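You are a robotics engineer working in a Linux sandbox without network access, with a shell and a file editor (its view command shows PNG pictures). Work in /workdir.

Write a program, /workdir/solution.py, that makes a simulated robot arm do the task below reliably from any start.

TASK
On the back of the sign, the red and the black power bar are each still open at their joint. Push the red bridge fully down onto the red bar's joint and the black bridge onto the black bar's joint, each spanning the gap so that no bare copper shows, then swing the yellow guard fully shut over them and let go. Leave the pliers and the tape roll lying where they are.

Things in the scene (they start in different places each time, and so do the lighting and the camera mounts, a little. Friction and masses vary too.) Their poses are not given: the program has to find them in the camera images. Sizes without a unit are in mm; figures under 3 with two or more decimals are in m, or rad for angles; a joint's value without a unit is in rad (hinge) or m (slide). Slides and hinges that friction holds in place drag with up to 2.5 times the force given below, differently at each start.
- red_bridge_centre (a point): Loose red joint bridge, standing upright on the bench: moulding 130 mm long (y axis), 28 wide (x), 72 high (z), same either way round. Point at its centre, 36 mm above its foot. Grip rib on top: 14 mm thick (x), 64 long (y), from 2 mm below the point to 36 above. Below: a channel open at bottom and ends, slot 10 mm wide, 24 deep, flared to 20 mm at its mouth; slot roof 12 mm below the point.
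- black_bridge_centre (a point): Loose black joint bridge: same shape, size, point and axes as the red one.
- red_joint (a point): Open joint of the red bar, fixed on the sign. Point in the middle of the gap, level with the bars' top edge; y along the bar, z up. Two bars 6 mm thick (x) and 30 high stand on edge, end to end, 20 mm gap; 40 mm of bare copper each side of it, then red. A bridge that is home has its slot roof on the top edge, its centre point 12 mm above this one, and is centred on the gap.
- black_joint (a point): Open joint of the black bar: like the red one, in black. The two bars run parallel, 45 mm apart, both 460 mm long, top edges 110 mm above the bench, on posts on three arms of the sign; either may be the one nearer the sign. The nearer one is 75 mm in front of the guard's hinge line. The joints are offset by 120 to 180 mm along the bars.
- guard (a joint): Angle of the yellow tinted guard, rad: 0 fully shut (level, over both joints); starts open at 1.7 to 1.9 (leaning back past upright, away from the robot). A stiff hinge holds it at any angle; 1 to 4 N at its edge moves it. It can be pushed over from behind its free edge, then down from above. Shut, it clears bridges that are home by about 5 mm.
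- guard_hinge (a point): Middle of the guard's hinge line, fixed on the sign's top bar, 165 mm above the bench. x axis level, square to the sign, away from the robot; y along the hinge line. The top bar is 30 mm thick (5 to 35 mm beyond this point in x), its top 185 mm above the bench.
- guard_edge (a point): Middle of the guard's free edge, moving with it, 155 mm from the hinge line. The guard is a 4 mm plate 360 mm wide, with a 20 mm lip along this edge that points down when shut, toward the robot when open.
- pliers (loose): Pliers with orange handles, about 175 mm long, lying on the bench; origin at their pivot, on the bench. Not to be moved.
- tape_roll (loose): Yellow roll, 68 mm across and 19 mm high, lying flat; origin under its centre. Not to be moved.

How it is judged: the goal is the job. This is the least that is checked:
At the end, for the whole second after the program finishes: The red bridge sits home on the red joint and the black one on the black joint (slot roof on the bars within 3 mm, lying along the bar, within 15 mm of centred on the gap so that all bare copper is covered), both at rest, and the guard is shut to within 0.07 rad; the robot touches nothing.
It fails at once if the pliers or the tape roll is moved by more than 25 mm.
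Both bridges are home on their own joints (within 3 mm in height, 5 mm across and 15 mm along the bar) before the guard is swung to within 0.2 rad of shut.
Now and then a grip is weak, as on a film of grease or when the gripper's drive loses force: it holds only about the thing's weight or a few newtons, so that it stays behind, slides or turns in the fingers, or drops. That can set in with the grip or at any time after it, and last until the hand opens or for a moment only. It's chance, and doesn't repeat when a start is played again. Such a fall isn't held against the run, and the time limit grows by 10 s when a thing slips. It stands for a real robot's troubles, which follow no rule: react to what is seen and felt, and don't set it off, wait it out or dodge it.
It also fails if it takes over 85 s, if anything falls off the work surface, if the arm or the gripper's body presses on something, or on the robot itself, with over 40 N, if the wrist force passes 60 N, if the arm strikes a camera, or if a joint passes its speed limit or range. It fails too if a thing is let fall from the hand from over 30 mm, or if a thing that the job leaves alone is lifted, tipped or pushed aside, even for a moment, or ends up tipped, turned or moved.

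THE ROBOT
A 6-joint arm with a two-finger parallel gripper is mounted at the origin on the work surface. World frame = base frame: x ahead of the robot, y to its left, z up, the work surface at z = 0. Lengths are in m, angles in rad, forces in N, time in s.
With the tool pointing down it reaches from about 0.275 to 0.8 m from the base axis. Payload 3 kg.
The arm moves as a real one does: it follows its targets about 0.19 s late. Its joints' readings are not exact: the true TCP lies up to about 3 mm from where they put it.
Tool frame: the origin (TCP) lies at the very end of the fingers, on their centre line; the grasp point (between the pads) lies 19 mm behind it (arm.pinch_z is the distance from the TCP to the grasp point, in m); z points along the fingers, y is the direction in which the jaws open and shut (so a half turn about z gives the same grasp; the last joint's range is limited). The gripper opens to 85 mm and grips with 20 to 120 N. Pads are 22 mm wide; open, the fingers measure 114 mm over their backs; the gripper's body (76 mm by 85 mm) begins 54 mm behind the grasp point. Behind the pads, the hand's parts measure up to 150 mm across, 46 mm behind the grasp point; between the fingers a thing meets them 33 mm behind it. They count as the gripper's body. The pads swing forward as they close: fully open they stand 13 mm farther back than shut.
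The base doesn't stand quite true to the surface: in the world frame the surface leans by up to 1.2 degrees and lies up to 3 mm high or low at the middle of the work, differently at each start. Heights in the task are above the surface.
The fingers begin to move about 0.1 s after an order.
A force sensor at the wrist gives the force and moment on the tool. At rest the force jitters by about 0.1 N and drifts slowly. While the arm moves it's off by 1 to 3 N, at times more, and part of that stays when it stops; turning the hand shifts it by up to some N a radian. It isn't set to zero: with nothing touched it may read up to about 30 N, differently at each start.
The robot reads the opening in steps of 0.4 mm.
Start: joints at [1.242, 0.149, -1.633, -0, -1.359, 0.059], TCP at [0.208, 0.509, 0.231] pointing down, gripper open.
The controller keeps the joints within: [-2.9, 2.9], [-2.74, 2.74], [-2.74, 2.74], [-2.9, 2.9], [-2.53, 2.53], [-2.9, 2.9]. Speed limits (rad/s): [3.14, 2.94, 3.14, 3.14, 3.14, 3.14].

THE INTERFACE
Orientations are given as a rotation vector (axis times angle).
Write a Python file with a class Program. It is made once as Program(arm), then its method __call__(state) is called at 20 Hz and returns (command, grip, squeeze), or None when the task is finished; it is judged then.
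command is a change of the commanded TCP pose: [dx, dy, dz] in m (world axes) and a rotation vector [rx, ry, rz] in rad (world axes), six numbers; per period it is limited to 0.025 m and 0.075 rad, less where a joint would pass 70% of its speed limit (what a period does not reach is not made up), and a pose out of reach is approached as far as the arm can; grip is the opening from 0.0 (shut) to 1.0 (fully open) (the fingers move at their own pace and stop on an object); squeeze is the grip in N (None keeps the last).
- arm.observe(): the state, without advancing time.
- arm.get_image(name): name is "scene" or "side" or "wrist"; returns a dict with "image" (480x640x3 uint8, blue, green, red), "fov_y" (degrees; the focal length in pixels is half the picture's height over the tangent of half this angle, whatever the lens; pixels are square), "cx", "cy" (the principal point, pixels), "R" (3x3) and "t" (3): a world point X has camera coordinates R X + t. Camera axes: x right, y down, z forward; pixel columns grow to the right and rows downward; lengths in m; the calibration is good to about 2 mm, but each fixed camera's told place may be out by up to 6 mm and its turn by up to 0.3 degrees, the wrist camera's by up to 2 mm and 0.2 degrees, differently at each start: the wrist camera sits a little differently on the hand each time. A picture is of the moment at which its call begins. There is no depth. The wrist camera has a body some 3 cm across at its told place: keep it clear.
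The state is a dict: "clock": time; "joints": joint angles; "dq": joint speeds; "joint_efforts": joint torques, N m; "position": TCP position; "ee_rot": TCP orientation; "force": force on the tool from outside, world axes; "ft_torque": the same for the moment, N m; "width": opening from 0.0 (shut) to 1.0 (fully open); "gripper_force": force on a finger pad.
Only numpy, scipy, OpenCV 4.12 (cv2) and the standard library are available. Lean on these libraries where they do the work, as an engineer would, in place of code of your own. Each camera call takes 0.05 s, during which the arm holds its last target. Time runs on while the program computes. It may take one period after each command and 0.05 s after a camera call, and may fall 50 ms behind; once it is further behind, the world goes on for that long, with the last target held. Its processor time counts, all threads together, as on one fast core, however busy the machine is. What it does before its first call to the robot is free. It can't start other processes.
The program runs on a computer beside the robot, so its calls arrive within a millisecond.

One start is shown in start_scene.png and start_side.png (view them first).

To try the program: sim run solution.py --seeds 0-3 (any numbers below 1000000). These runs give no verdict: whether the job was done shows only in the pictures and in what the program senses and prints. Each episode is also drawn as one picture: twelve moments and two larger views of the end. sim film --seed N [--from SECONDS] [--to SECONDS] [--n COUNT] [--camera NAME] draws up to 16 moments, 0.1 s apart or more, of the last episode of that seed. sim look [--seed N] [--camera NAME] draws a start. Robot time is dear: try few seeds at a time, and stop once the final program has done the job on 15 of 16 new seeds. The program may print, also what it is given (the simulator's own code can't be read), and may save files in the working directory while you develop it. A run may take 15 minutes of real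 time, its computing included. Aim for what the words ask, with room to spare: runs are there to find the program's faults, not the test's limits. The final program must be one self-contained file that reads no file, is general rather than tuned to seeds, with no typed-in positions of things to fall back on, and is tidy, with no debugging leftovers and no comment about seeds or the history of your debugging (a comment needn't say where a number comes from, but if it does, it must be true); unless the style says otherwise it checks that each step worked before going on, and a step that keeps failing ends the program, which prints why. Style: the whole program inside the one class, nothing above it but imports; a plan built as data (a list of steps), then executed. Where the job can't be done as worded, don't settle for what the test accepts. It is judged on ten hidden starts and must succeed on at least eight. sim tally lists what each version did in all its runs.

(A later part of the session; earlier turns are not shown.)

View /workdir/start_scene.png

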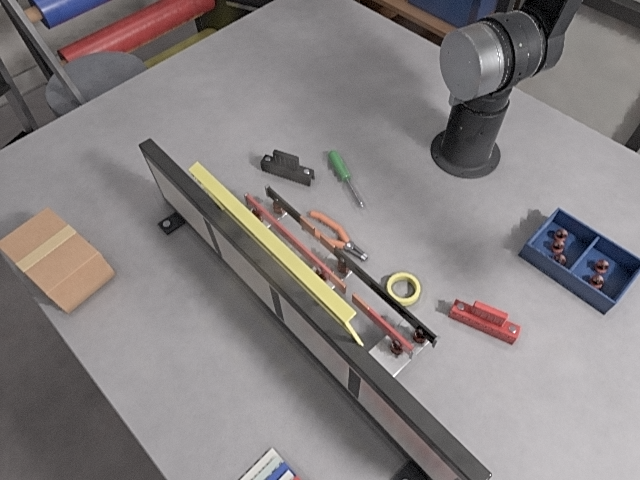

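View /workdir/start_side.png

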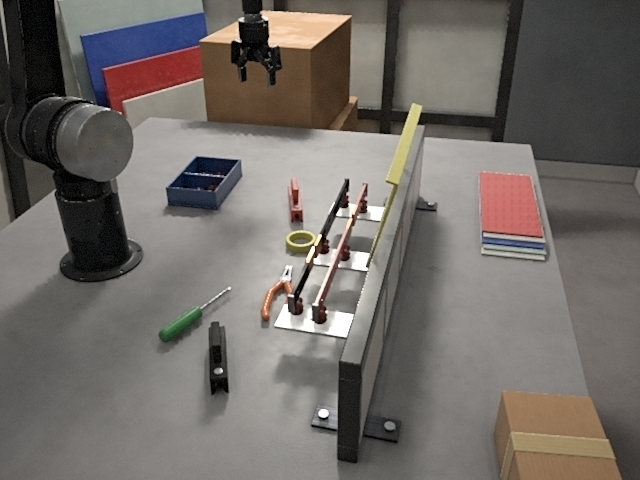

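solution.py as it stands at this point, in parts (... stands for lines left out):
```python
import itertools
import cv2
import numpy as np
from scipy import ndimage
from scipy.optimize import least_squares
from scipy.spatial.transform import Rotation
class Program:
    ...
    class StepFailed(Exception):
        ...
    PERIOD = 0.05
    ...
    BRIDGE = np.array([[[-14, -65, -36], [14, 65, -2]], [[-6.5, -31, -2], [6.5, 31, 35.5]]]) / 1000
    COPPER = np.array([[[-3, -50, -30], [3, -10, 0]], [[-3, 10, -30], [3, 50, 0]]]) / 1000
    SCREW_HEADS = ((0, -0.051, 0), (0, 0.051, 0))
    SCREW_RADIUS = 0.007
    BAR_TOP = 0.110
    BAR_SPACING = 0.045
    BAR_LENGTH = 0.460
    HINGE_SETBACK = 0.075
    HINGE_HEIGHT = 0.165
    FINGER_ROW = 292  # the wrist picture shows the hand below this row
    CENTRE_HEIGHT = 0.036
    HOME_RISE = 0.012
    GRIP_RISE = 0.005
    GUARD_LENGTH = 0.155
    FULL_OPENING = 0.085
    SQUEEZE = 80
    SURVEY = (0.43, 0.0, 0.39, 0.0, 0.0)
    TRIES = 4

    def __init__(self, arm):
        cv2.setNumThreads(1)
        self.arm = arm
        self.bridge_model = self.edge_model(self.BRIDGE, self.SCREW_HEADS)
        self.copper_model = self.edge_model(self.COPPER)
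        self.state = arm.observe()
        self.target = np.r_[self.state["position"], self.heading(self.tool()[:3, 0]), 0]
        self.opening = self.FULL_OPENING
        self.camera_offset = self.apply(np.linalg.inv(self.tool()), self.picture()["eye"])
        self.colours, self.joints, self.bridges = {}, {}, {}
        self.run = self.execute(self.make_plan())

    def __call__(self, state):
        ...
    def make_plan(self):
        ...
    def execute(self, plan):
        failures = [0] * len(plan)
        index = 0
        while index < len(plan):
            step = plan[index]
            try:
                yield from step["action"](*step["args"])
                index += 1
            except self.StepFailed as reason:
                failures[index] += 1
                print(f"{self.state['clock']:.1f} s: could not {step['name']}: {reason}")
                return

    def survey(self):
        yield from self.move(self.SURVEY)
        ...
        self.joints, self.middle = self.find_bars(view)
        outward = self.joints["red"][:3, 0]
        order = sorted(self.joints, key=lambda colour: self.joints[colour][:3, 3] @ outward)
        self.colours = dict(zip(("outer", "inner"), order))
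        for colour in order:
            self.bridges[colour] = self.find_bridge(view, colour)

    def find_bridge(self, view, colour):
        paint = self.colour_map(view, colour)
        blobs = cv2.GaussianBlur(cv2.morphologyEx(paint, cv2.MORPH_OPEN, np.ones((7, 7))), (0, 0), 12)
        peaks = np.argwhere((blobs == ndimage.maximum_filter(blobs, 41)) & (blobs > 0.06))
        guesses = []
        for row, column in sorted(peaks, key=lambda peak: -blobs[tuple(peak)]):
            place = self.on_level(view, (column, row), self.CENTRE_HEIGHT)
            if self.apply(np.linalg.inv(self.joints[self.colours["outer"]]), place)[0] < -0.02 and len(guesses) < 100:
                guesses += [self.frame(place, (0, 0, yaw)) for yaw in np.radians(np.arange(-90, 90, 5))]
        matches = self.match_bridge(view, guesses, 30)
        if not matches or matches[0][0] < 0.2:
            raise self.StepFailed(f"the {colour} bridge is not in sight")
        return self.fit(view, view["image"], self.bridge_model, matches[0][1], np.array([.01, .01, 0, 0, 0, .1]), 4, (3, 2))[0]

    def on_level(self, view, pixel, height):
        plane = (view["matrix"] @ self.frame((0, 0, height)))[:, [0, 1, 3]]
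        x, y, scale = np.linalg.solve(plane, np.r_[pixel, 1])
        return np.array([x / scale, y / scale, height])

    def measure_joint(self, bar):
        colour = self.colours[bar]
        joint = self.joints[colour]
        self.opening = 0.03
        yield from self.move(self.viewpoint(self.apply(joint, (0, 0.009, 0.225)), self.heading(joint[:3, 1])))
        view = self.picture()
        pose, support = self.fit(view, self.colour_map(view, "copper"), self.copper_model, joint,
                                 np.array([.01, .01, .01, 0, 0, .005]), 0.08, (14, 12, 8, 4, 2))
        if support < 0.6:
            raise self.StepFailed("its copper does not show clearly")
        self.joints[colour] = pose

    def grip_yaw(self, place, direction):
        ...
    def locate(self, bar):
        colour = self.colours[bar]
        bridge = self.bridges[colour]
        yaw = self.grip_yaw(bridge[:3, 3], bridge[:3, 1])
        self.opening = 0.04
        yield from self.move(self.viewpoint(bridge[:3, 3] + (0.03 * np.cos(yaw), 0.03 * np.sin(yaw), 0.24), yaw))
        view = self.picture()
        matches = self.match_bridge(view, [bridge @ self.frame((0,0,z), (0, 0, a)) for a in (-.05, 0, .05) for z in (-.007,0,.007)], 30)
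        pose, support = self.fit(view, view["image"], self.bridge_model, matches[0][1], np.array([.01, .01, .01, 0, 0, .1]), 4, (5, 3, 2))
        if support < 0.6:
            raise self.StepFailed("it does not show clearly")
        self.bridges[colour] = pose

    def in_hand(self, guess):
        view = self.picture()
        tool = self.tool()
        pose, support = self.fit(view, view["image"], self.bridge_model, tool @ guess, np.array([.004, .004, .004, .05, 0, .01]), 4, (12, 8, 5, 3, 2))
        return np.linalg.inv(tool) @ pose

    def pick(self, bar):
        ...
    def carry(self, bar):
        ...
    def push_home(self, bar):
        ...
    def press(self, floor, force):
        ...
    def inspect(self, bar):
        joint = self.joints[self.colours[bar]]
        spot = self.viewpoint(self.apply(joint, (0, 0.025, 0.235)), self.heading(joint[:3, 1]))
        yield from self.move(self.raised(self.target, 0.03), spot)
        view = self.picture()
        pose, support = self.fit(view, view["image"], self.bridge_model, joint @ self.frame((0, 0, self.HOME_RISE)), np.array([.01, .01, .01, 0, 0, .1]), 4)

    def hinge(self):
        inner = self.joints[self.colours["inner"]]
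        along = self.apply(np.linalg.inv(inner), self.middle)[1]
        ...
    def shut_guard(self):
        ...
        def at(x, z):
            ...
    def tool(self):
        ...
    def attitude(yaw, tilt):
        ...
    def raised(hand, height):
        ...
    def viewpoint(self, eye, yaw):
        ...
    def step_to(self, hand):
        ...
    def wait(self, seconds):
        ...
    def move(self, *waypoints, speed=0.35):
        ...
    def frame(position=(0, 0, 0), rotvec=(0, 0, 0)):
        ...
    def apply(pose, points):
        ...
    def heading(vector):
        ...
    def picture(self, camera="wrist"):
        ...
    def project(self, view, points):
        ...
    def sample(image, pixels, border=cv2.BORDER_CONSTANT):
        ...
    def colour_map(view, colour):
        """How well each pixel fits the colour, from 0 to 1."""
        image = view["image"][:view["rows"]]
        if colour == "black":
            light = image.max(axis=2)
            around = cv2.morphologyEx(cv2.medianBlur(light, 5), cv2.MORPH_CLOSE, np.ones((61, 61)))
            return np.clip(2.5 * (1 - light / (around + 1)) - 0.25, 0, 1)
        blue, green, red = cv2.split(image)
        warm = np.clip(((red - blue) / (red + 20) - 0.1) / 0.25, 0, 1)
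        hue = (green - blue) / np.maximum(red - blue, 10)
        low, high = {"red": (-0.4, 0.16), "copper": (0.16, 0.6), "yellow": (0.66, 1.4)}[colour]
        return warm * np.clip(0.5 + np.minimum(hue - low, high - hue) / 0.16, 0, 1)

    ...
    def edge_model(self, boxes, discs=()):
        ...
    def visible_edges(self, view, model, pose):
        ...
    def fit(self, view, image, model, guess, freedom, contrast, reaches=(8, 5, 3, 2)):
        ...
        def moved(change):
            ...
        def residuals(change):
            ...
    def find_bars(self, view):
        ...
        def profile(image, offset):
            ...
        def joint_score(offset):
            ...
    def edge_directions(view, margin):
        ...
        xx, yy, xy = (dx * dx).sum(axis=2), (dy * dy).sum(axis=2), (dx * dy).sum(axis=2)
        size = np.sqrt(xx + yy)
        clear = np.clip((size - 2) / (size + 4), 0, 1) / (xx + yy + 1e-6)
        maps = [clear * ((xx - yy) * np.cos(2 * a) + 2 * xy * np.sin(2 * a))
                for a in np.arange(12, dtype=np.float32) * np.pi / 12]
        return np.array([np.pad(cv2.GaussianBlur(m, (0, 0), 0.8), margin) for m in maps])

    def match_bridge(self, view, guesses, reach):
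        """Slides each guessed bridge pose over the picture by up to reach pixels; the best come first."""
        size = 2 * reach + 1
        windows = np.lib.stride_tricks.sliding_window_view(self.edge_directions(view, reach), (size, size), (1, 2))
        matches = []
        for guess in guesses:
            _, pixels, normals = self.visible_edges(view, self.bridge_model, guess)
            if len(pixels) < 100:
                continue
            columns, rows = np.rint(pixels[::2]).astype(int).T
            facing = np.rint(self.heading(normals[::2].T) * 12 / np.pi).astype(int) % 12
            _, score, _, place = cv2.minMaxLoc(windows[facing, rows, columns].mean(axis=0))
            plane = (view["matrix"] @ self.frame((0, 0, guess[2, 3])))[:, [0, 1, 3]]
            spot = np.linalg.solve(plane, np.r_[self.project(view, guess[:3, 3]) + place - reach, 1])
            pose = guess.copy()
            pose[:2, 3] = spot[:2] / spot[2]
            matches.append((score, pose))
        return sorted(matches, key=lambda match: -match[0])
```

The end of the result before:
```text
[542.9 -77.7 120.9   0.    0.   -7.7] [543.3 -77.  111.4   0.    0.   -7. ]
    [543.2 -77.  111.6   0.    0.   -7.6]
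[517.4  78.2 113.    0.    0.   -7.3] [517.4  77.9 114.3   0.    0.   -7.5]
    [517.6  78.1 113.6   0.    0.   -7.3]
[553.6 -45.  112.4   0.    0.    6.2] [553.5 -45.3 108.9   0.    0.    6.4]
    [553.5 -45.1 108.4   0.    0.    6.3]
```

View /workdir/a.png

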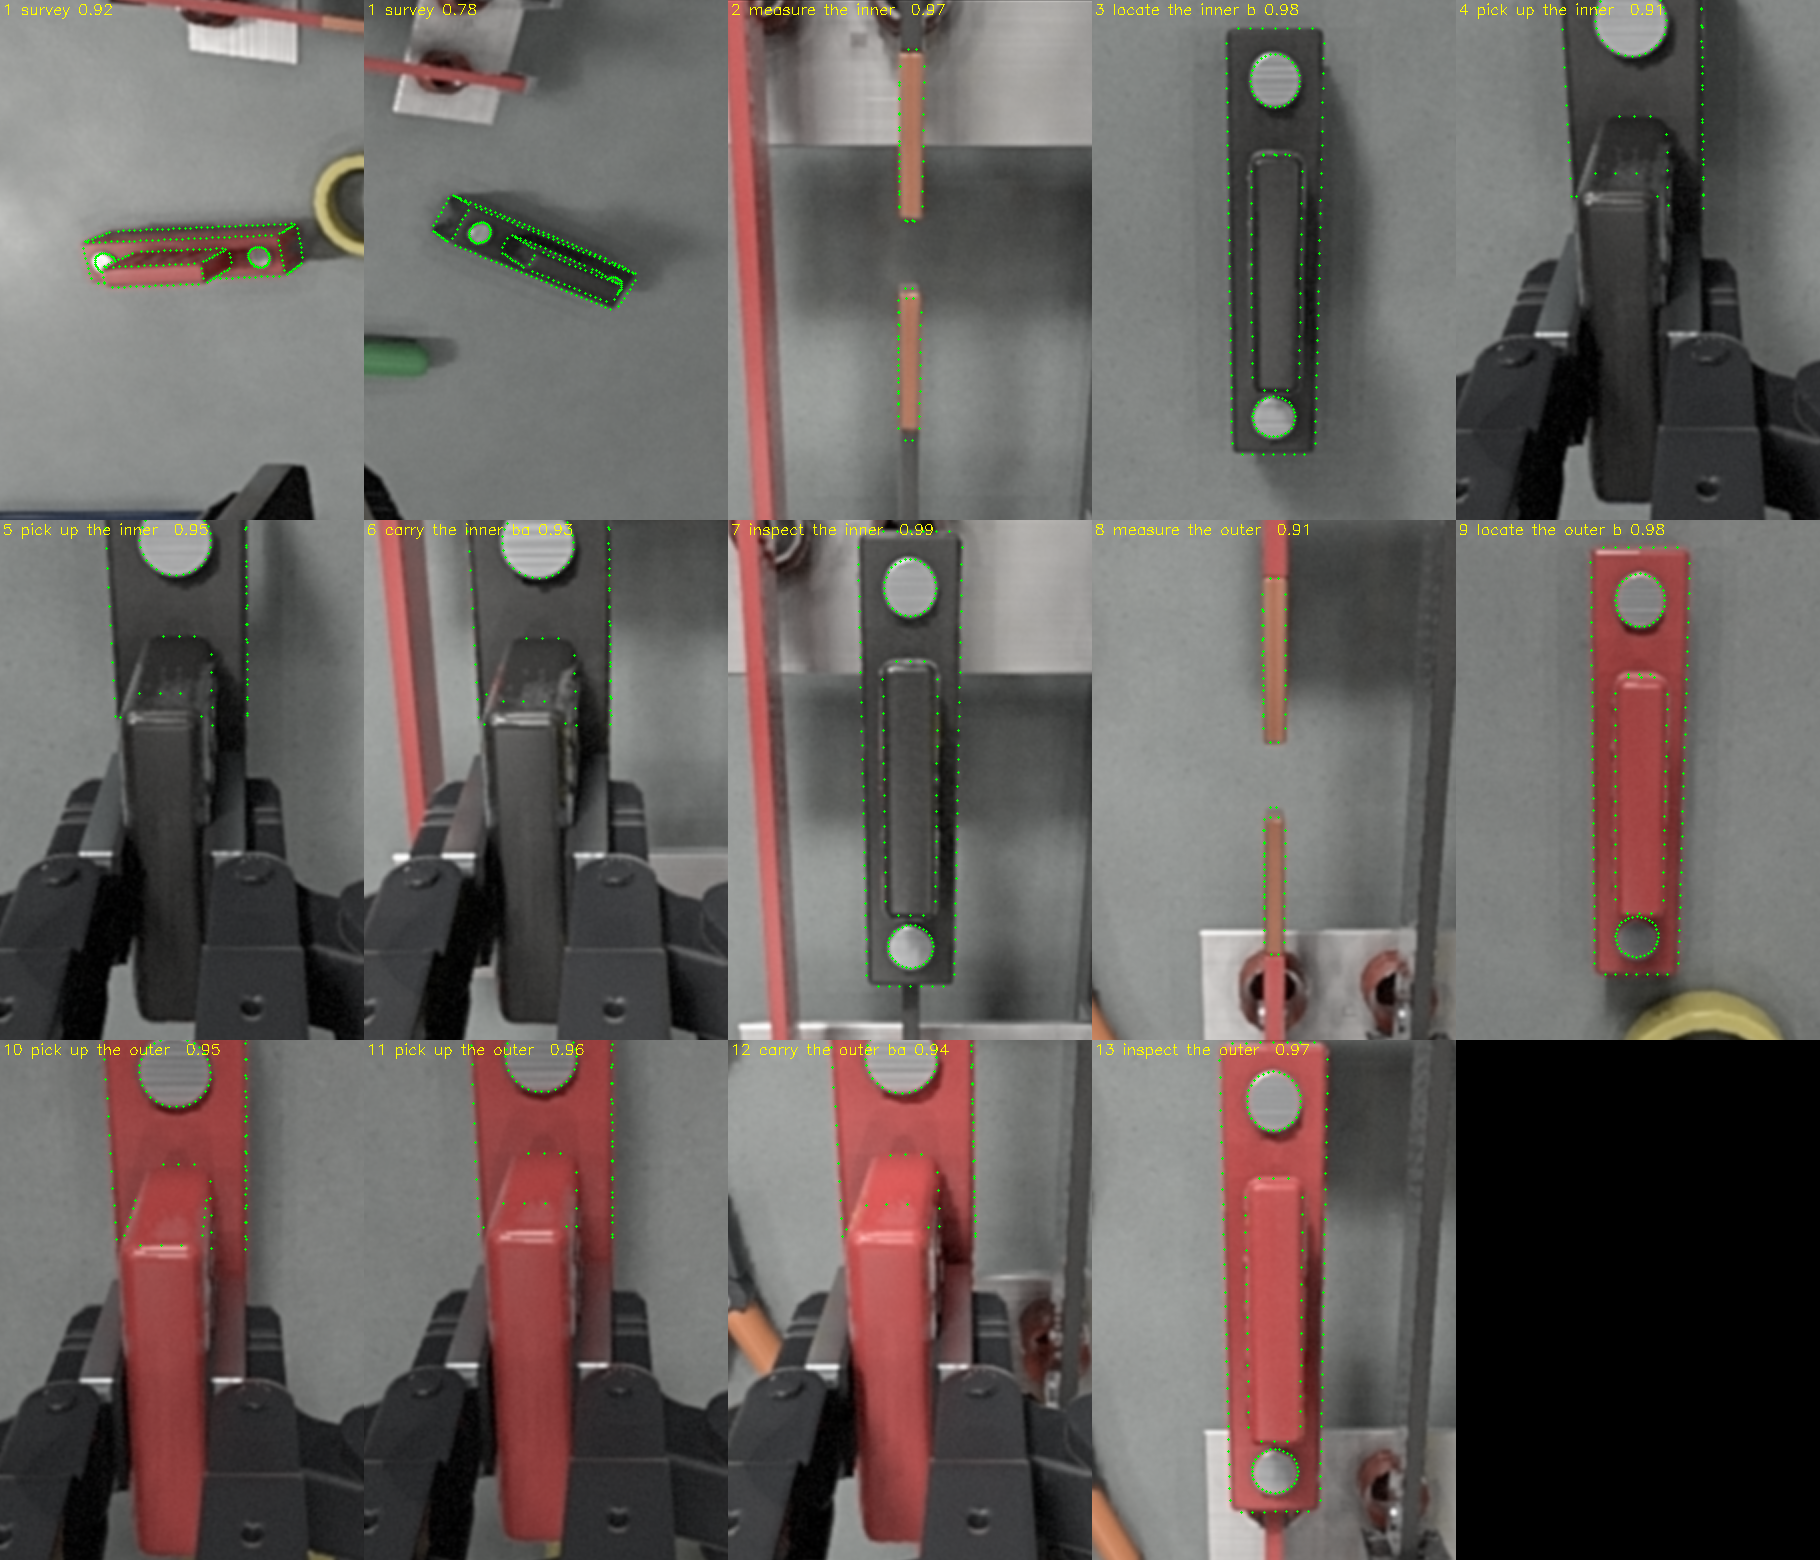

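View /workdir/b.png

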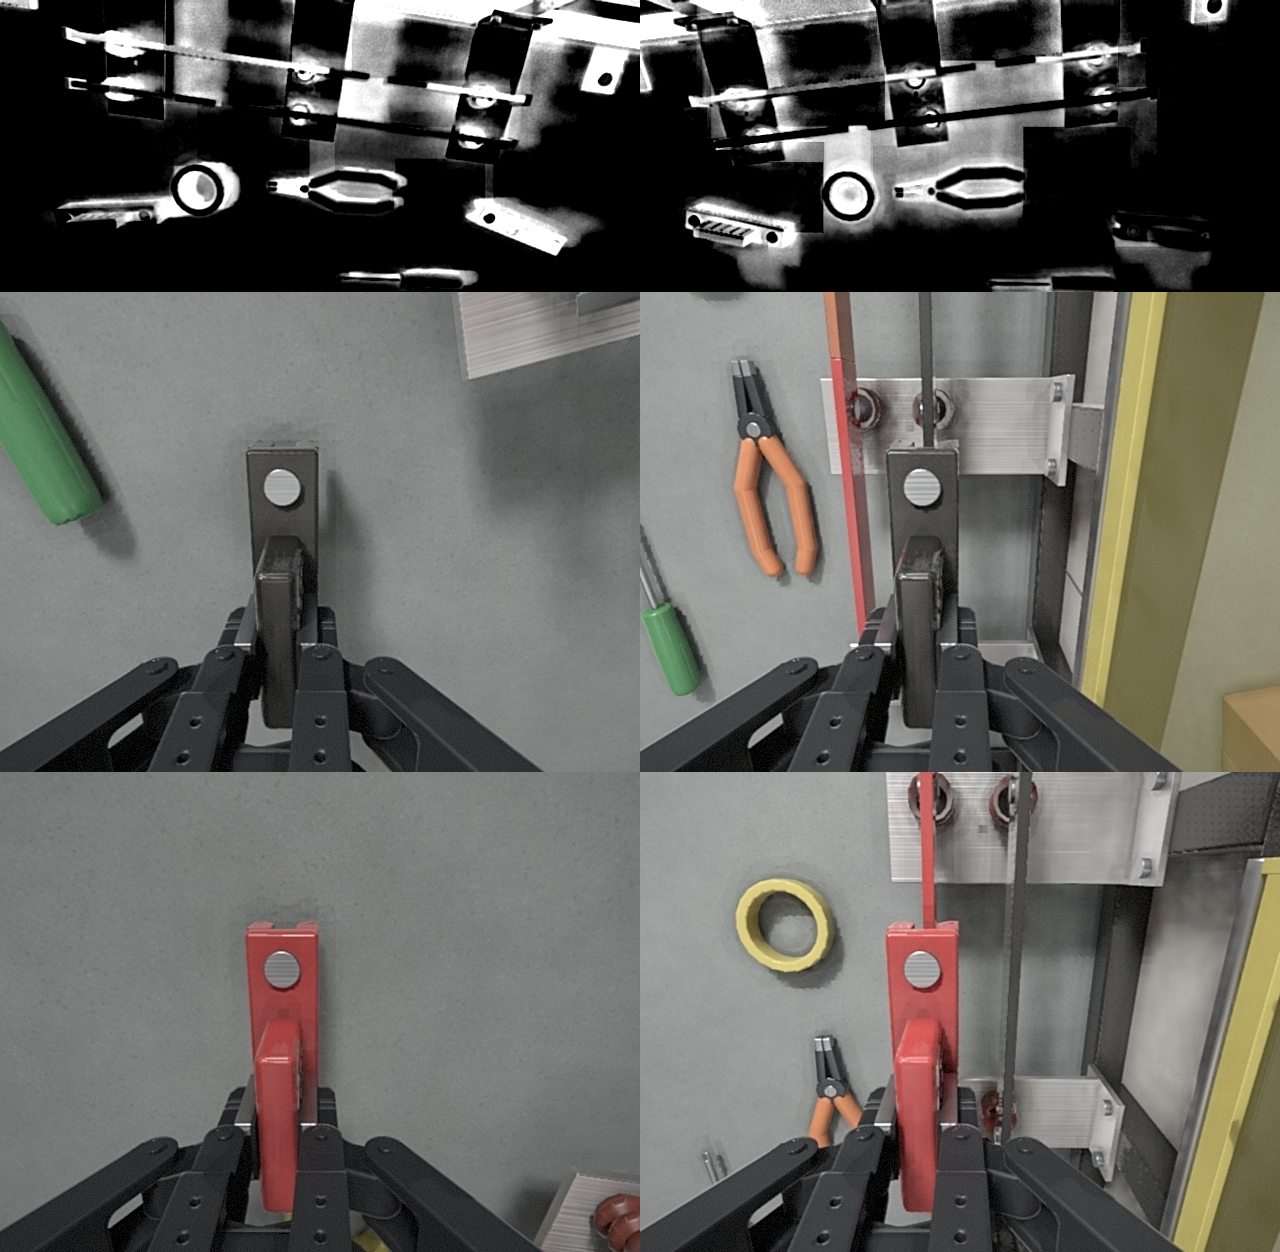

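```bash
cd /workdir; python3 - <<'E'
s=open('solution.py').read()
def rep(a,b,new):
    global s
    i=s.index(a); j=s.index(b,i) if b else len(s); s=s[:i]+new+s[j:]
s=s.replace("SQUEEZE = 80","SQUEEZE = 60")
s=s.replace("""            around = cv2.morphologyEx(cv2.medianBlur(light, 5), cv2.MORPH_CLOSE, np.ones((61, 61)))
            return np.clip(2.5 * (1 - light / (around + 1)) - 0.25, 0, 1)""","""            around = cv2.medianBlur(light.astype(np.uint8), 121).astype(np.float32)
            return np.clip(2.5 * (1 - light / (around + 1)) - 0.25, 0, 1)""")
s=s.replace("""        self.state = arm.observe()
""","""        points = self.bridge_model["points"]
        clear = (points[:, 1] > 0.025) | (points[:, 2] > 0.035)
        self.held_model = {"boxes": self.BRIDGE, "points": points[clear], "tangents": self.bridge_model["tangents"][clear]}
        self.state = arm.observe()
""")
s=s.replace("""{reason}")
                return
""","""{reason}")
                if failures[index] == self.TRIES:
                    return
                index = step["resume"]
""")
rep("    def find_bridge","    def on_level",'''    def resting_poses(self, place, fallen):
        poses = [self.frame(place, (0, 0, yaw)) for yaw in np.radians(np.arange(0, 180, 6))]
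        if fallen:
            on_side = self.frame((0, 0, 0.014 - self.CENTRE_HEIGHT), (0, np.pi / 2, 0))
            poses += [self.frame(place, (0, 0, yaw)) @ on_side for yaw in np.radians(np.arange(0, 360, 6))]
        return poses

    def find_bridge(self, view, colour, fallen=False):
        paint = self.colour_map(view, colour)
        thick = cv2.morphologyEx(cv2.medianBlur(paint, 5), cv2.MORPH_OPEN, np.ones((7, 7)))
        blobs = cv2.GaussianBlur(thick, (0, 0), 12)
        peaks = np.argwhere((blobs == ndimage.maximum_filter(blobs, 31)) & (blobs > 0.06))
        places = [self.on_level(view, peak[::-1], self.CENTRE_HEIGHT) for peak in sorted(peaks, key=lambda peak: -blobs[tuple(peak)])]
        to_sign = np.linalg.inv(self.hinge())
        places = [place for place in places if self.apply(to_sign, place)[0] < (-0.04 if fallen else -0.15)]
        guesses = [pose for place in places[:6] for pose in self.resting_poses(place, fallen)]
        if fallen:
            guesses += [joint @ self.frame((0, y, self.HOME_RISE)) for joint in self.joints.values() for y in np.arange(-0.32, 0.33, 0.04)]
        matches = self.match(view, self.bridge_model, guesses, 30)
        core = np.array([[(0, y, -0.019) for y in np.linspace(-0.06, 0.06, 13)] + [(0, y, 0.02) for y in np.linspace(-0.025, 0.025, 6)]])
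        matches = [(score * (0.5 + 0.5 * min(1, 2 * self.sample(paint, self.project(view, self.apply(pose, core))).mean())), pose) for score, pose in matches]
        score, pose = max(matches, key=lambda match: match[0], default=(0, None))
        print("   find", colour, score, max([m[0] for m in matches if np.linalg.norm((m[1]-pose)[:3,3])>.08],default=0))
        if score < 0.18:
            raise self.StepFailed(f"the {colour} bridge is not in sight")
        return pose

''')
s=s.replace("def match_bridge(self, view, guesses","def match(self, view, model, guesses").replace("self.visible_edges(view, self.bridge_model, guess)","self.visible_edges(view, model, guess)").replace("if len(pixels) < 100:","if len(pixels) < 0.2 * len(model[\"points\"]):")
s=s.replace("self.match_bridge(view, [","self.match(view, self.bridge_model, [")
s=s.replace("""        if support < 0.6:
            raise self.StepFailed("its copper""","""        pose, support = self.fit(view, view["image"][..., 1] - view["image"][..., 0], self.copper_model, pose,
                                 np.array([.01, .01, .01, 0, 0, .003]), 2, (5, 3, 2))
        if support < 0.6:
            raise self.StepFailed("its copper""")
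s=s.replace("""        bridge = self.bridges[colour]
        yaw =""","""        if colour not in self.bridges:
            yield from self.move(self.raised(self.target, max(0.2 - self.target[2], 0)), np.r_[self.SURVEY[0], self.target[1], 0.25, self.target[3:]], self.SURVEY)
            self.picture("scene"); self.picture("side")
            self.bridges[colour] = self.find_bridge(self.picture(), colour, fallen=True)
        bridge = self.bridges.pop(colour)
        if bridge[2, 2] < 0.5:
            raise self.StepFailed("it lies on its side")
        yaw =""")
rep("    def in_hand","    def press",'''    def holding(self):
        return abs(self.state["width"] * self.FULL_OPENING - 0.014) < 0.004

    def in_hand(self):
        view = self.picture()
        view["rows"] = len(view["image"])
        square = self.tool() @ self.frame((0, 0, self.GRIP_RISE), np.pi * np.sqrt([0.5, 0.5, 0]))
        guesses = [square @ self.frame((0, 0, -sag), (pitch, 0, 0)) for sag in np.arange(-0.004, 0.025, 0.004) for pitch in np.radians(np.arange(-30, 31, 3))]
        score, guess = self.match(view, self.held_model, guesses, 24)[0]
        pose, support = self.fit(view, view["image"], self.held_model, guess, np.array([.002, .002, .002, .02, 0, .01]), 4, (3, 2))
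        offset = np.linalg.inv(square) @ pose
        print("    in hand %.2f" % score, (offset[:3, 3] * 1e3).round(1), np.degrees(offset[2, 1]).round(1))
        return offset if score > 0.2 else None

    def pick(self, bar):
        bridge = self.bridges.pop(self.colours[bar])
        grip = np.r_[self.apply(bridge, (0, 0, self.GRIP_RISE)), self.grip_yaw(bridge[:3, 3], bridge[:3, 1]), 0]
        yield from self.move(self.raised(grip, 0.07), grip, speed=0.2)
        self.opening = 0
        yield from self.wait(0.45)
        yield from self.move(self.raised(grip, 0.018))
        offset = self.in_hand()
        if not self.holding() or offset is None or offset[2, 3] < -0.008 or abs(offset[2, 1]) > 0.15:
            yield from self.press(grip[2] + 0.018, 6)
            self.opening = 0.035
            yield from self.wait(0.35)
            yield from self.move(self.raised(grip, 0.07))
            self.bridges[self.colours[bar]] = bridge
            raise self.StepFailed("it slipped")

    def carry(self, bar):
        joint = self.joints[self.colours[bar]]
        yaw = self.heading(joint[:3, 1])
        rise = self.CENTRE_HEIGHT + self.GRIP_RISE + 0.014
        start, middle = self.apply(np.linalg.inv(joint), [self.target[:3], self.middle])
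        route = [np.r_[self.apply(joint, (0, 0, rise)), yaw, 0]]
        if start[2] < 0:
            entry = np.r_[self.apply(joint, (0, middle[1] + np.copysign(0.32, start[1] - middle[1]), rise)), yaw, 0]
            lifted = self.raised(self.target, 0.025)
            level = 0.2 * lifted + 0.8 * entry
            level[2] = entry[2]
            route = [lifted, level, entry] + route
        yield from self.move(*route, speed=0.3)
        if not self.holding():
            raise self.StepFailed("it fell")

    def push_home(self, bar):
        joint = self.joints[self.colours[bar]]
        offset = self.in_hand()
        if offset is None:
            offset = np.eye(4)
        home = np.r_[self.apply(joint, (0, 0, self.HOME_RISE + self.GRIP_RISE) - offset[:3, 3]), self.target[3:]]
        yield from self.move(self.raised(home, 0.028 + 0.065 * abs(offset[2, 1])))
        yield from self.press(home[2], 20)
        self.opening = 0.03
        yield from self.wait(0.35)
        yield from self.move(self.raised(self.target, 0.045), speed=0.15)

''')
s=s.replace("""np.array([.01, .01, .01, 0, 0, .1]), 4)

    def hinge""","""np.array([.01, .01, .01, 0, 0, .1]), 4)
        if support < 0.7:
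            raise self.StepFailed("not there")

    def hinge""")
s=s.replace("0.095","0.082")
open('solution.py','w').write(s)
E
cat solution.py dev.py > run.py; sim run run.py --seeds 1-6
```

```text
seed 1: ran (51.58 s, 0.53 s of it while the program computed)
  peaks (forces smoothed over 0.04 s; joint_speed as a share of its limit): {'wrist_N': 20.53, 'joint_speed': 0.46}
  printed:
    id 77226
    0.1 survey
       find red 0.45297443866729736 0
       find black 0.4747619926929474 0.21062772
    2.5 measure the inner joint
        fit [553.6 -45.  112.3   0.    0.    6.2] d [ 1.1 -2.9  2.3  0.   0.  -0.2] 0.96 w 30.0
        fit [553.5 -45.1 108.4   0.    0.    6.3] d [-0.1 -0.1 -3.9  0.   0.   0.1] 0.96 w 30.0
    4.8 locate the inner bar's bridge
        fit [358.  279.5  37.9   0.    0.  167.1] d [ 0.5 -0.5  1.9  0.   0.  -0.9] 0.93 w 40.2
    6.8 pick up the inner bar's bridge
        fit [356.  277.6  54.   -9.2   0.1 -12.7] d [ 0.4  0.5  3.  -0.2  0.   0.1] 0.85 w 12.9
        in hand 0.57 [-1.  -2.  -1.1] -9.1
        press 11.1: -12.0 mm None
    12.3 s: could not pick up the inner bar's bridge: it slipped
    12.3 locate the inner bar's bridge
        fit [357.4 279.4  38.    0.    0.  167.1] d [-0.1 -0.3  0.1  0.   0.  -0. ] 0.94 w 40.2
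    13.2 pick up the inner bar's bridge
        fit [355.8 278.2  55.8  -6.1   0.1 -12.5] d [ 0.5  0.4  0.9 -0.   0.   0.4] 0.86 w 12.9
        in hand 0.58 [-0.8 -0.9  0.8] -6.0
    15.6 carry the inner bar's bridge
    18.4 push home the inner bar's bridge
        fit [552.6 -44.3 161.9  -6.3   0.    6.5] d [ 0.7  0.6  2.5 -0.3  0.   0.2] 0.86 w 12.9
        in hand 0.61 [-0.7 -0.5  2.5] -6.3
        press 20.5: +4.1 mm None
    21.7 inspect the inner bar's bridge
        fit [554.4 -45.  121.4   0.    0.    6.4] d [0.9 0.  1.  0.  0.  0.1] 0.97 w 30.0
    22.6 measure the outer joint
        fit [492.1  86.9 108.    0.    0.    6.5] d [-0.1 -6.  -2.   0.   0.   0.1] 0.88 w 30.0
        fit [492.9  86.9 109.2   0.    0.    6.5] d [ 0.8 -0.1  1.2  0.   0.  -0. ] 0.96 w 30.0
    23.7 locate the outer bar's bridge
        fit [ 353.3 -303.3   37.9    0.     0.   174.2] d [-0.   0.1  1.9  0.   0.   0.2] 0.91 w 40.2
    25.6 pick up the outer bar's bridge
        fit [ 351.6 -304.    55.    -8.8    0.1   -5.5] d [ 0.6 -0.2 -0.3  0.2 -0.   0.2] 0.81 w 13.3
        in hand 0.59 [-1.2 -1.7 -0.2] -8.7
        press 29.9: -12.4 mm None
    31.1 s: could not pick up the outer bar's bridge: it slipped
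    31.1 locate the outer bar's bridge
        fit [ 354.4 -304.3   38.3    0.     0.   174.5] d [0.1 0.2 0.4 0.  0.  0.3] 0.90 w 40.2
    31.9 pick up the outer bar's bridge
        fit [ 353.2 -304.4   54.9   -5.9    0.1   -4.9] d [ 0.8  0.  -0.7  0.1 -0.   0.6] 0.91 w 12.9
        in hand 0.58 [-0.9 -1.5 -0.7] -5.9
    34.3 carry the outer bar's bridge
    37.2 push home the outer bar's bridge
        fit [492.7  84.1 161.2  -7.8  -0.1   6.4] d [ 0.1  0.5 -0.4  1.1  0.  -0. ] 0.85 w 12.9
        in hand 0.62 [-1.3 -2.  -0.4] -7.9
        press 39.8: +0.8 mm None
    41.0 inspect the outer bar's bridge
        fit [494.5  88.7 121.4   0.    0.    6.6] d [1.8 1.6 0.2 0.  0.  0.1] 0.92 w 30.0
    41.9 shut the guard
        press 49.1: +1.9 mm None
seed 2: stopped at 9.36 s: the force at the wrist passed 60 N (9.36 s, 0.24 s of it while the program computed)
  peaks (forces smoothed over 0.04 s; joint_speed as a share of its limit): {'wrist_N': 67.09, 'joint_speed': 0.49}
  printed:
    id 20971
    0.1 survey
       find red 0.5040028095245361 0
       find black 0.4739246666431427 0.24759139
    2.5 measure the inner joint
        fit [516.7 -80.2 110.    0.    0.   -6.4] d [-2.2 -0.  -0.   0.   0.   0. ] 0.56 w 30.0
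        fit [517.1 -81.5 108.8   0.    0.   -6.5] d [ 0.5 -1.2 -1.1  0.   0.  -0.1] 0.56 w 30.0
    4.7 s: could not measure the inner joint: its copper does not show clearly
    4.7 measure the inner joint
        fit [   589.3    -90.4 -28608.5      0.       0.      -6.4] d [    71.1     -2.  -28718.5      0.       0.       0. ] 0.72 w 30.0
        fit [   662.4   -100.8 -28608.5      0.       0.      -6.4] d [73.8 -2.2  0.   0.   0.   0. ] 0.67 w 30.0
    5.0 locate the inner bar's bridge
        fit [ 363.  -309.9   28.8    0.     0.     0.2] d [ 0.3 -0.5 -0.2  0.   0.   0.2] 0.97 w 40.2
    6.5 pick up the inner bar's bridge
        fit [ 363.3 -309.6   49.5   -5.6    0.1    0.5] d [-0.   0.3 -0.6  0.3 -0.   0.3] 0.89 w 13.3
        in hand 0.59 [ 0.8 -0.7  3.4] -5.7
    8.9 carry the inner bar's bridge
seed 3: ran (45.28 s, 0.43 s of it while the program computed)
  peaks (forces smoothed over 0.04 s; joint_speed as a share of its limit): {'wrist_N': 23.67, 'joint_speed': 0.5}
  printed:
    id 10690
    0.1 survey
       find red 0.4208584129810333 0
       find black 0.4674656093120575 0.22826639
    2.5 measure the inner joint
        fit [ 518.9 -107.6  116.9    0.     0.     1.1] d [ 1.9 -2.2  6.9  0.   0.   0.2] 0.96 w 30.0
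        fit [ 519.2 -107.1  107.6    0.     0.     1. ] d [ 0.3  0.5 -9.4  0.   0.  -0.1] 0.97 w 30.0
    4.7 locate the inner bar's bridge
        fit [378.3 315.5  32.9   0.    0.   26.7] d [ 0.1  0.7  3.9  0.   0.  -0.1] 0.98 w 40.2
    6.7 pick up the inner bar's bridge
        fit [378.1 314.2  34.4  -5.4   0.1  27.1] d [ 0.3  0.2  0.3  0.6 -0.   0.3] 0.92 w 13.7
        in hand 0.58 [  0.3  -1.8 -15.7] -5.4
        press 11.0: -12.2 mm None
    12.2 s: could not pick up the inner bar's bridge: it slipped
    12.2 locate the inner bar's bridge
        fit [378.8 314.9  33.2   0.    0.   26.8] d [ 0.1 -0.2  0.3  0.   0.   0. ] 0.98 w 40.2
    13.0 pick up the inner bar's bridge
        fit [379.1 313.6  49.9  -5.9   0.1  27.4] d [ 0.1  0.3 -0.5  0.1 -0.   0.5] 0.92 w 12.9
        in hand 0.61 [ 0.4 -1.6 -0.5] -5.9
    15.4 carry the inner bar's bridge
    18.1 push home the inner bar's bridge
        fit [ 519.4 -107.8  155.2   -6.1    0.     1.3] d [ 0.3  0.   0.3 -0.1  0.   0.2] 0.91 w 12.9
        in hand 0.60 [ 0.3 -1.9 -3.7] -6.1
        press 20.5: +0.5 mm None
    21.7 inspect the inner bar's bridge
        fit [ 519.9 -105.4  120.4    0.     0.     1.1] d [0.7 1.7 0.8 0.  0.  0.1] 0.94 w 30.0
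    22.6 measure the outer joint
        fit [471.3  32.  111.3   0.    0.    0.9] d [ 1.6 -2.8  1.3  0.   0.  -0. ] 0.92 w 30.0
        fit [471.4  32.5 107.6   0.    0.    0.9] d [ 0.1  0.5 -3.7  0.   0.  -0. ] 0.96 w 30.0
    23.7 locate the outer bar's bridge
        fit [ 375.7 -300.4   29.2    0.     0.     8.2] d [-0.3 -0.4  0.2  0.   0.  -0.7] 0.96 w 40.2
    25.5 pick up the outer bar's bridge
        fit [ 375.5 -300.7   46.4   -5.2    0.1    8.7] d [ 0.4 -0.  -0.2  0.8 -0.   0.5] 0.89 w 13.3
        in hand 0.60 [ 0.4 -1.  -0.2] -5.2
    27.9 carry the outer bar's bridge
    30.5 push home the outer bar's bridge
        fit [472.2  31.1 159.2  -3.7  -0.1   0.9] d [ 0.2 -0.  -0.5  2.3 -0.   0.1] 0.90 w 13.3
        in hand 0.65 [ 0.2 -1.1 -0.5] -3.7
        press 33.2: -0.6 mm None
    34.4 inspect the outer bar's bridge
        fit [471.9  34.4 118.4   0.    0.    1. ] d [ 0.6  1.8 -1.2  0.   0.   0.1] 0.96 w 30.0
    35.3 shut the guard
        press 42.8: -0.1 mm None
seed 4: ran (37.82 s, 0.37 s of it while the program computed)
  peaks (forces smoothed over 0.04 s; joint_speed as a share of its limit): {'wrist_N': 22.63, 'joint_speed': 0.48}
  printed:
    id 27194
    0.1 survey
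       find red 0.5189894437789917 0
       find black 0.5061677098274231 0.24095538
    2.5 measure the inner joint
        fit [559.9 -68.2 119.2   0.    0.   -6.5] d [ 0.9 -1.   9.2  0.   0.  -0. ] 0.94 w 30.0
        fit [560.  -67.5 110.6   0.    0.   -6.5] d [ 0.   0.7 -8.6  0.   0.  -0. ] 0.96 w 30.0
    4.6 locate the inner bar's bridge
        fit [ 353.5 -277.7   39.     0.     0.    25.1] d [-0.3  0.8  3.   0.   0.   1.1] 0.99 w 40.2
    6.3 pick up the inner bar's bridge
        fit [ 353.4 -277.3   56.    -5.3    0.1   25.8] d [ 0.4  0.  -0.3  0.6 -0.   0.7] 0.92 w 13.3
        in hand 0.64 [ 0.4 -0.5 -0.3] -5.3
    8.7 carry the inner bar's bridge
    11.0 push home the inner bar's bridge
        fit [560.6 -68.4 161.5  -5.4   0.1  -5.9] d [ 0.3  0.2 -0.4  0.5 -0.   0.7] 0.92 w 13.3
        in hand 0.55 [ 0.3 -0.4 -0.4] -5.4
        press 13.6: +0.1 mm None
    14.8 inspect the inner bar's bridge
        fit [561.1 -66.7 122.9   0.    0.   -6.4] d [1.  1.  0.4 0.  0.  0.1] 0.98 w 30.0
    15.8 measure the outer joint
        fit [532.3  91.5 110.    0.    0.   -6.4] d [ 0.6 -3.4  0.   0.   0.   0. ] 0.96 w 30.0
        fit [532.3  91.4 110.1   0.    0.   -6.4] d [-0.1 -0.1  0.1  0.   0.  -0. ] 0.96 w 30.0
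    16.9 locate the outer bar's bridge
        fit [390.1 275.   35.6   0.    0.   24.2] d [ 0.  -0.2 -0.4  0.   0.   0.2] 0.94 w 40.2
    18.5 pick up the outer bar's bridge
        fit [390.8 271.7  50.5  -3.8   0.1  24.6] d [ 0.2  0.3  1.7 -0.7  0.   0.2] 0.81 w 13.3
        in hand 0.54 [ 0.  -4.1 -2.3] -3.7
    20.9 carry the outer bar's bridge
    23.2 push home the outer bar's bridge
        fit [532.4  90.1 159.6   0.1   0.   -6.5] d [-0.4 -0.2 -1.4  0.1  0.  -0.1] 0.92 w 13.3
        in hand 0.63 [-0.  -2.2 -1.4] 0.1
        press 26.1: -1.8 mm None
    27.3 inspect the outer bar's bridge
        fit [533.8  92.2 121.4   0.    0.   -6.4] d [ 1.4  1.  -0.7  0.   0.   0.1] 0.96 w 30.0
    28.1 shut the guard
        press 35.3: +2.6 mm None
seed 5: ran (39.46 s, 0.41 s of it while the program computed)
  peaks (forces smoothed over 0.04 s; joint_speed as a share of its limit): {'wrist_N': 24.47, 'joint_speed': 0.46}
  printed:
    id 84008
    0.1 survey
       find black 0.42282041907310486 0.2204992
       find red 0.3878645598888397 0
    2.5 measure the inner joint
        fit [564.9 104.7 113.8   0.    0.   -3.9] d [ 0.1 -1.5  3.8  0.   0.  -0.3] 0.83 w 30.0
        fit [564.3 105.4 109.8   0.    0.   -3.9] d [-0.6  0.7 -4.   0.   0.   0.1] 0.96 w 30.0
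    4.7 locate the inner bar's bridge
        fit [ 376.2 -315.7   27.1    0.     0.    -0.9] d [ 0.1 -0.5 -1.9  0.   0.  -0.9] 0.91 w 40.2
    6.7 pick up the inner bar's bridge
        fit [ 376.6 -315.7   44.1    0.3    0.1   -0.8] d [-0.4 -0.1 -0.4  0.2 -0.   0.1] 0.90 w 13.3
        in hand 0.54 [ 0.8 -1.  -0.4] 0.2
    9.2 carry the inner bar's bridge
    11.9 push home the inner bar's bridge
        fit [565.4 102.7 161.8  -7.7   0.   -3.5] d [ 0.4  0.8  0.9  1.3 -0.   0.4] 0.85 w 13.3
        in hand 0.59 [ 1.2 -2.   0.7] -7.7
        press 14.6: +0.3 mm None
    15.8 inspect the inner bar's bridge
        fit [565.4 107.6 121.1   0.    0.   -3.9] d [ 1.   2.3 -0.7  0.   0.  -0.1] 0.93 w 30.0
    16.6 measure the outer joint
        fit [511.8 -23.7 115.1   0.    0.   -3.6] d [0.3 0.  5.1 0.  0.  0. ] 0.92 w 30.0
        fit [511.9 -23.1 107.7   0.    0.   -3.6] d [ 0.1  0.6 -7.5  0.   0.   0. ] 0.96 w 30.0
    17.8 locate the outer bar's bridge
        fit [386.5 308.   37.5   0.    0.  166.4] d [ 0.3 -0.2  1.5  0.   0.   1.3] 1.00 w 40.2
    19.6 pick up the outer bar's bridge
        fit [386.6 305.8  56.7  -5.8   0.1 -13. ] d [ 0.3  0.4  1.9  0.3 -0.   0.6] 0.84 w 13.3
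        in hand 0.57 [ 1.1 -1.8  1.9] -5.7
    22.1 carry the outer bar's bridge
    24.8 push home the outer bar's bridge
        fit [513.2 -23.8 159.7  -5.8   0.   -3. ] d [ 0.5  0.4  0.7  0.2 -0.   0.6] 0.89 w 13.3
        in hand 0.55 [ 0.9 -1.9  0.7] -5.8
        press 27.4: +0.1 mm None
    28.6 inspect the outer bar's bridge
        fit [512.6 -21.6 118.5   0.    0.   -3.7] d [ 0.6  1.6 -1.2  0.   0.  -0. ] 0.98 w 30.0
    29.6 shut the guard
        press 37.0: +0.6 mm None
seed 6: ran (33.51 s, 1.06 s of it while the program computed)
  peaks (forces smoothed over 0.04 s; joint_speed as a share of its limit): {'wrist_N': 19.73, 'joint_speed': 0.41}
  printed:
    id 99042
    0.1 survey
       find black 0.46030122 0.37913432717323303
       find red 0.4893732964992523 0
    2.5 measure the inner joint
        fit [549.4  64.3 112.6   0.    0.   -2.3] d [ 1.1 -2.4  2.6  0.   0.  -0.1] 0.90 w 30.0
        fit [549.3  64.3 112.6   0.    0.   -2.2] d [-0. -0.  0.  0.  0.  0.] 0.96 w 30.0
    4.7 locate the inner bar's bridge
        fit [383.  302.8  40.7   0.    0.  162.9] d [ 0.4 -1.1  4.7  0.   0.   0.9] 0.97 w 40.2
    6.5 pick up the inner bar's bridge
        fit [381.8 301.   40.3  -5.5   0.1 -16.9] d [-0.1  0.2 -1.6  0.6 -0.   0.2] 0.90 w 13.7
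        in hand 0.64 [ -0.1  -1.5 -17.6] -5.4
        press 10.7: -12.2 mm None
    11.9 s: could not pick up the inner bar's bridge: it slipped
    11.9 locate the inner bar's bridge
        fit [384.2 302.8  40.7   0.    0.  163. ] d [ 0.1  0.3 -0.1  0.   0.   0.1] 0.96 w 40.2
    12.8 pick up the inner bar's bridge
        fit [383.  301.1  57.9  -8.6   0.1 -16.7] d [-0.1  0.3  0.   0.5 -0.   0.3] 0.87 w 13.3
        in hand 0.61 [-0.2 -1.6 -0. ] -8.5
    15.3 carry the inner bar's bridge
    17.7 push home the inner bar's bridge
        fit [550.4  64.5 163.8  -5.3   0.1  -1.6] d [ 0.4  0.2  0.1  0.7 -0.   0.6] 0.91 w 13.3
        in hand 0.64 [ 0.8 -1.3  0.1] -5.3
        press 20.2: +0.0 mm None
    21.4 inspect the inner bar's bridge
        fit [549.8  66.2 124.5   0.    0.   -2.1] d [ 0.4  1.9 -0.1  0.   0.   0.1] 0.97 w 30.0
    22.3 measure the outer joint
        fit [498.9 -99.  116.3   0.    0.   -2.2] d [1.8 0.5 6.3 0.  0.  0. ] 0.97 w 30.0
        fit [499.1 -99.  112.2   0.    0.   -2.2] d [ 0.2  0.  -4.1  0.   0.  -0. ] 0.97 w 30.0
    23.6 locate the outer bar's bridge
        fit [365.  321.7  32.7   0.    0.  159. ] d [ 0.2  1.  -3.3  0.   0.  -0.2] 0.04 w 40.2
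    25.7 s: could not locate the outer bar's bridge: it does not show clearly
    25.7 locate the outer bar's bridge
       find black 0.4988824725151062 0.35838073
    28.0 s: could not locate the outer bar's bridge: it lies on its side
    28.0 locate the outer bar's bridge
       find black 0.4974824786186218 0.355528
    29.9 s: could not locate the outer bar's bridge: it lies on its side
    29.9 locate the outer bar's bridge
       find black 0.489856481552124 0.33986455
    31.8 s: could not locate the outer bar's bridge: it lies on its side
seed 1 drawn, picture: /workdir/pics/film_14_1.png
seed 2 drawn, picture: /workdir/pics/film_14_2.png
seed 3 drawn, picture: /workdir/pics/film_14_3.png
seed 4 drawn, picture: /workdir/pics/film_14_4.png
seed 5 drawn, picture: /workdir/pics/film_14_5.png
seed 6 drawn, picture: /workdir/pics/film_14_6.png
6 run
```

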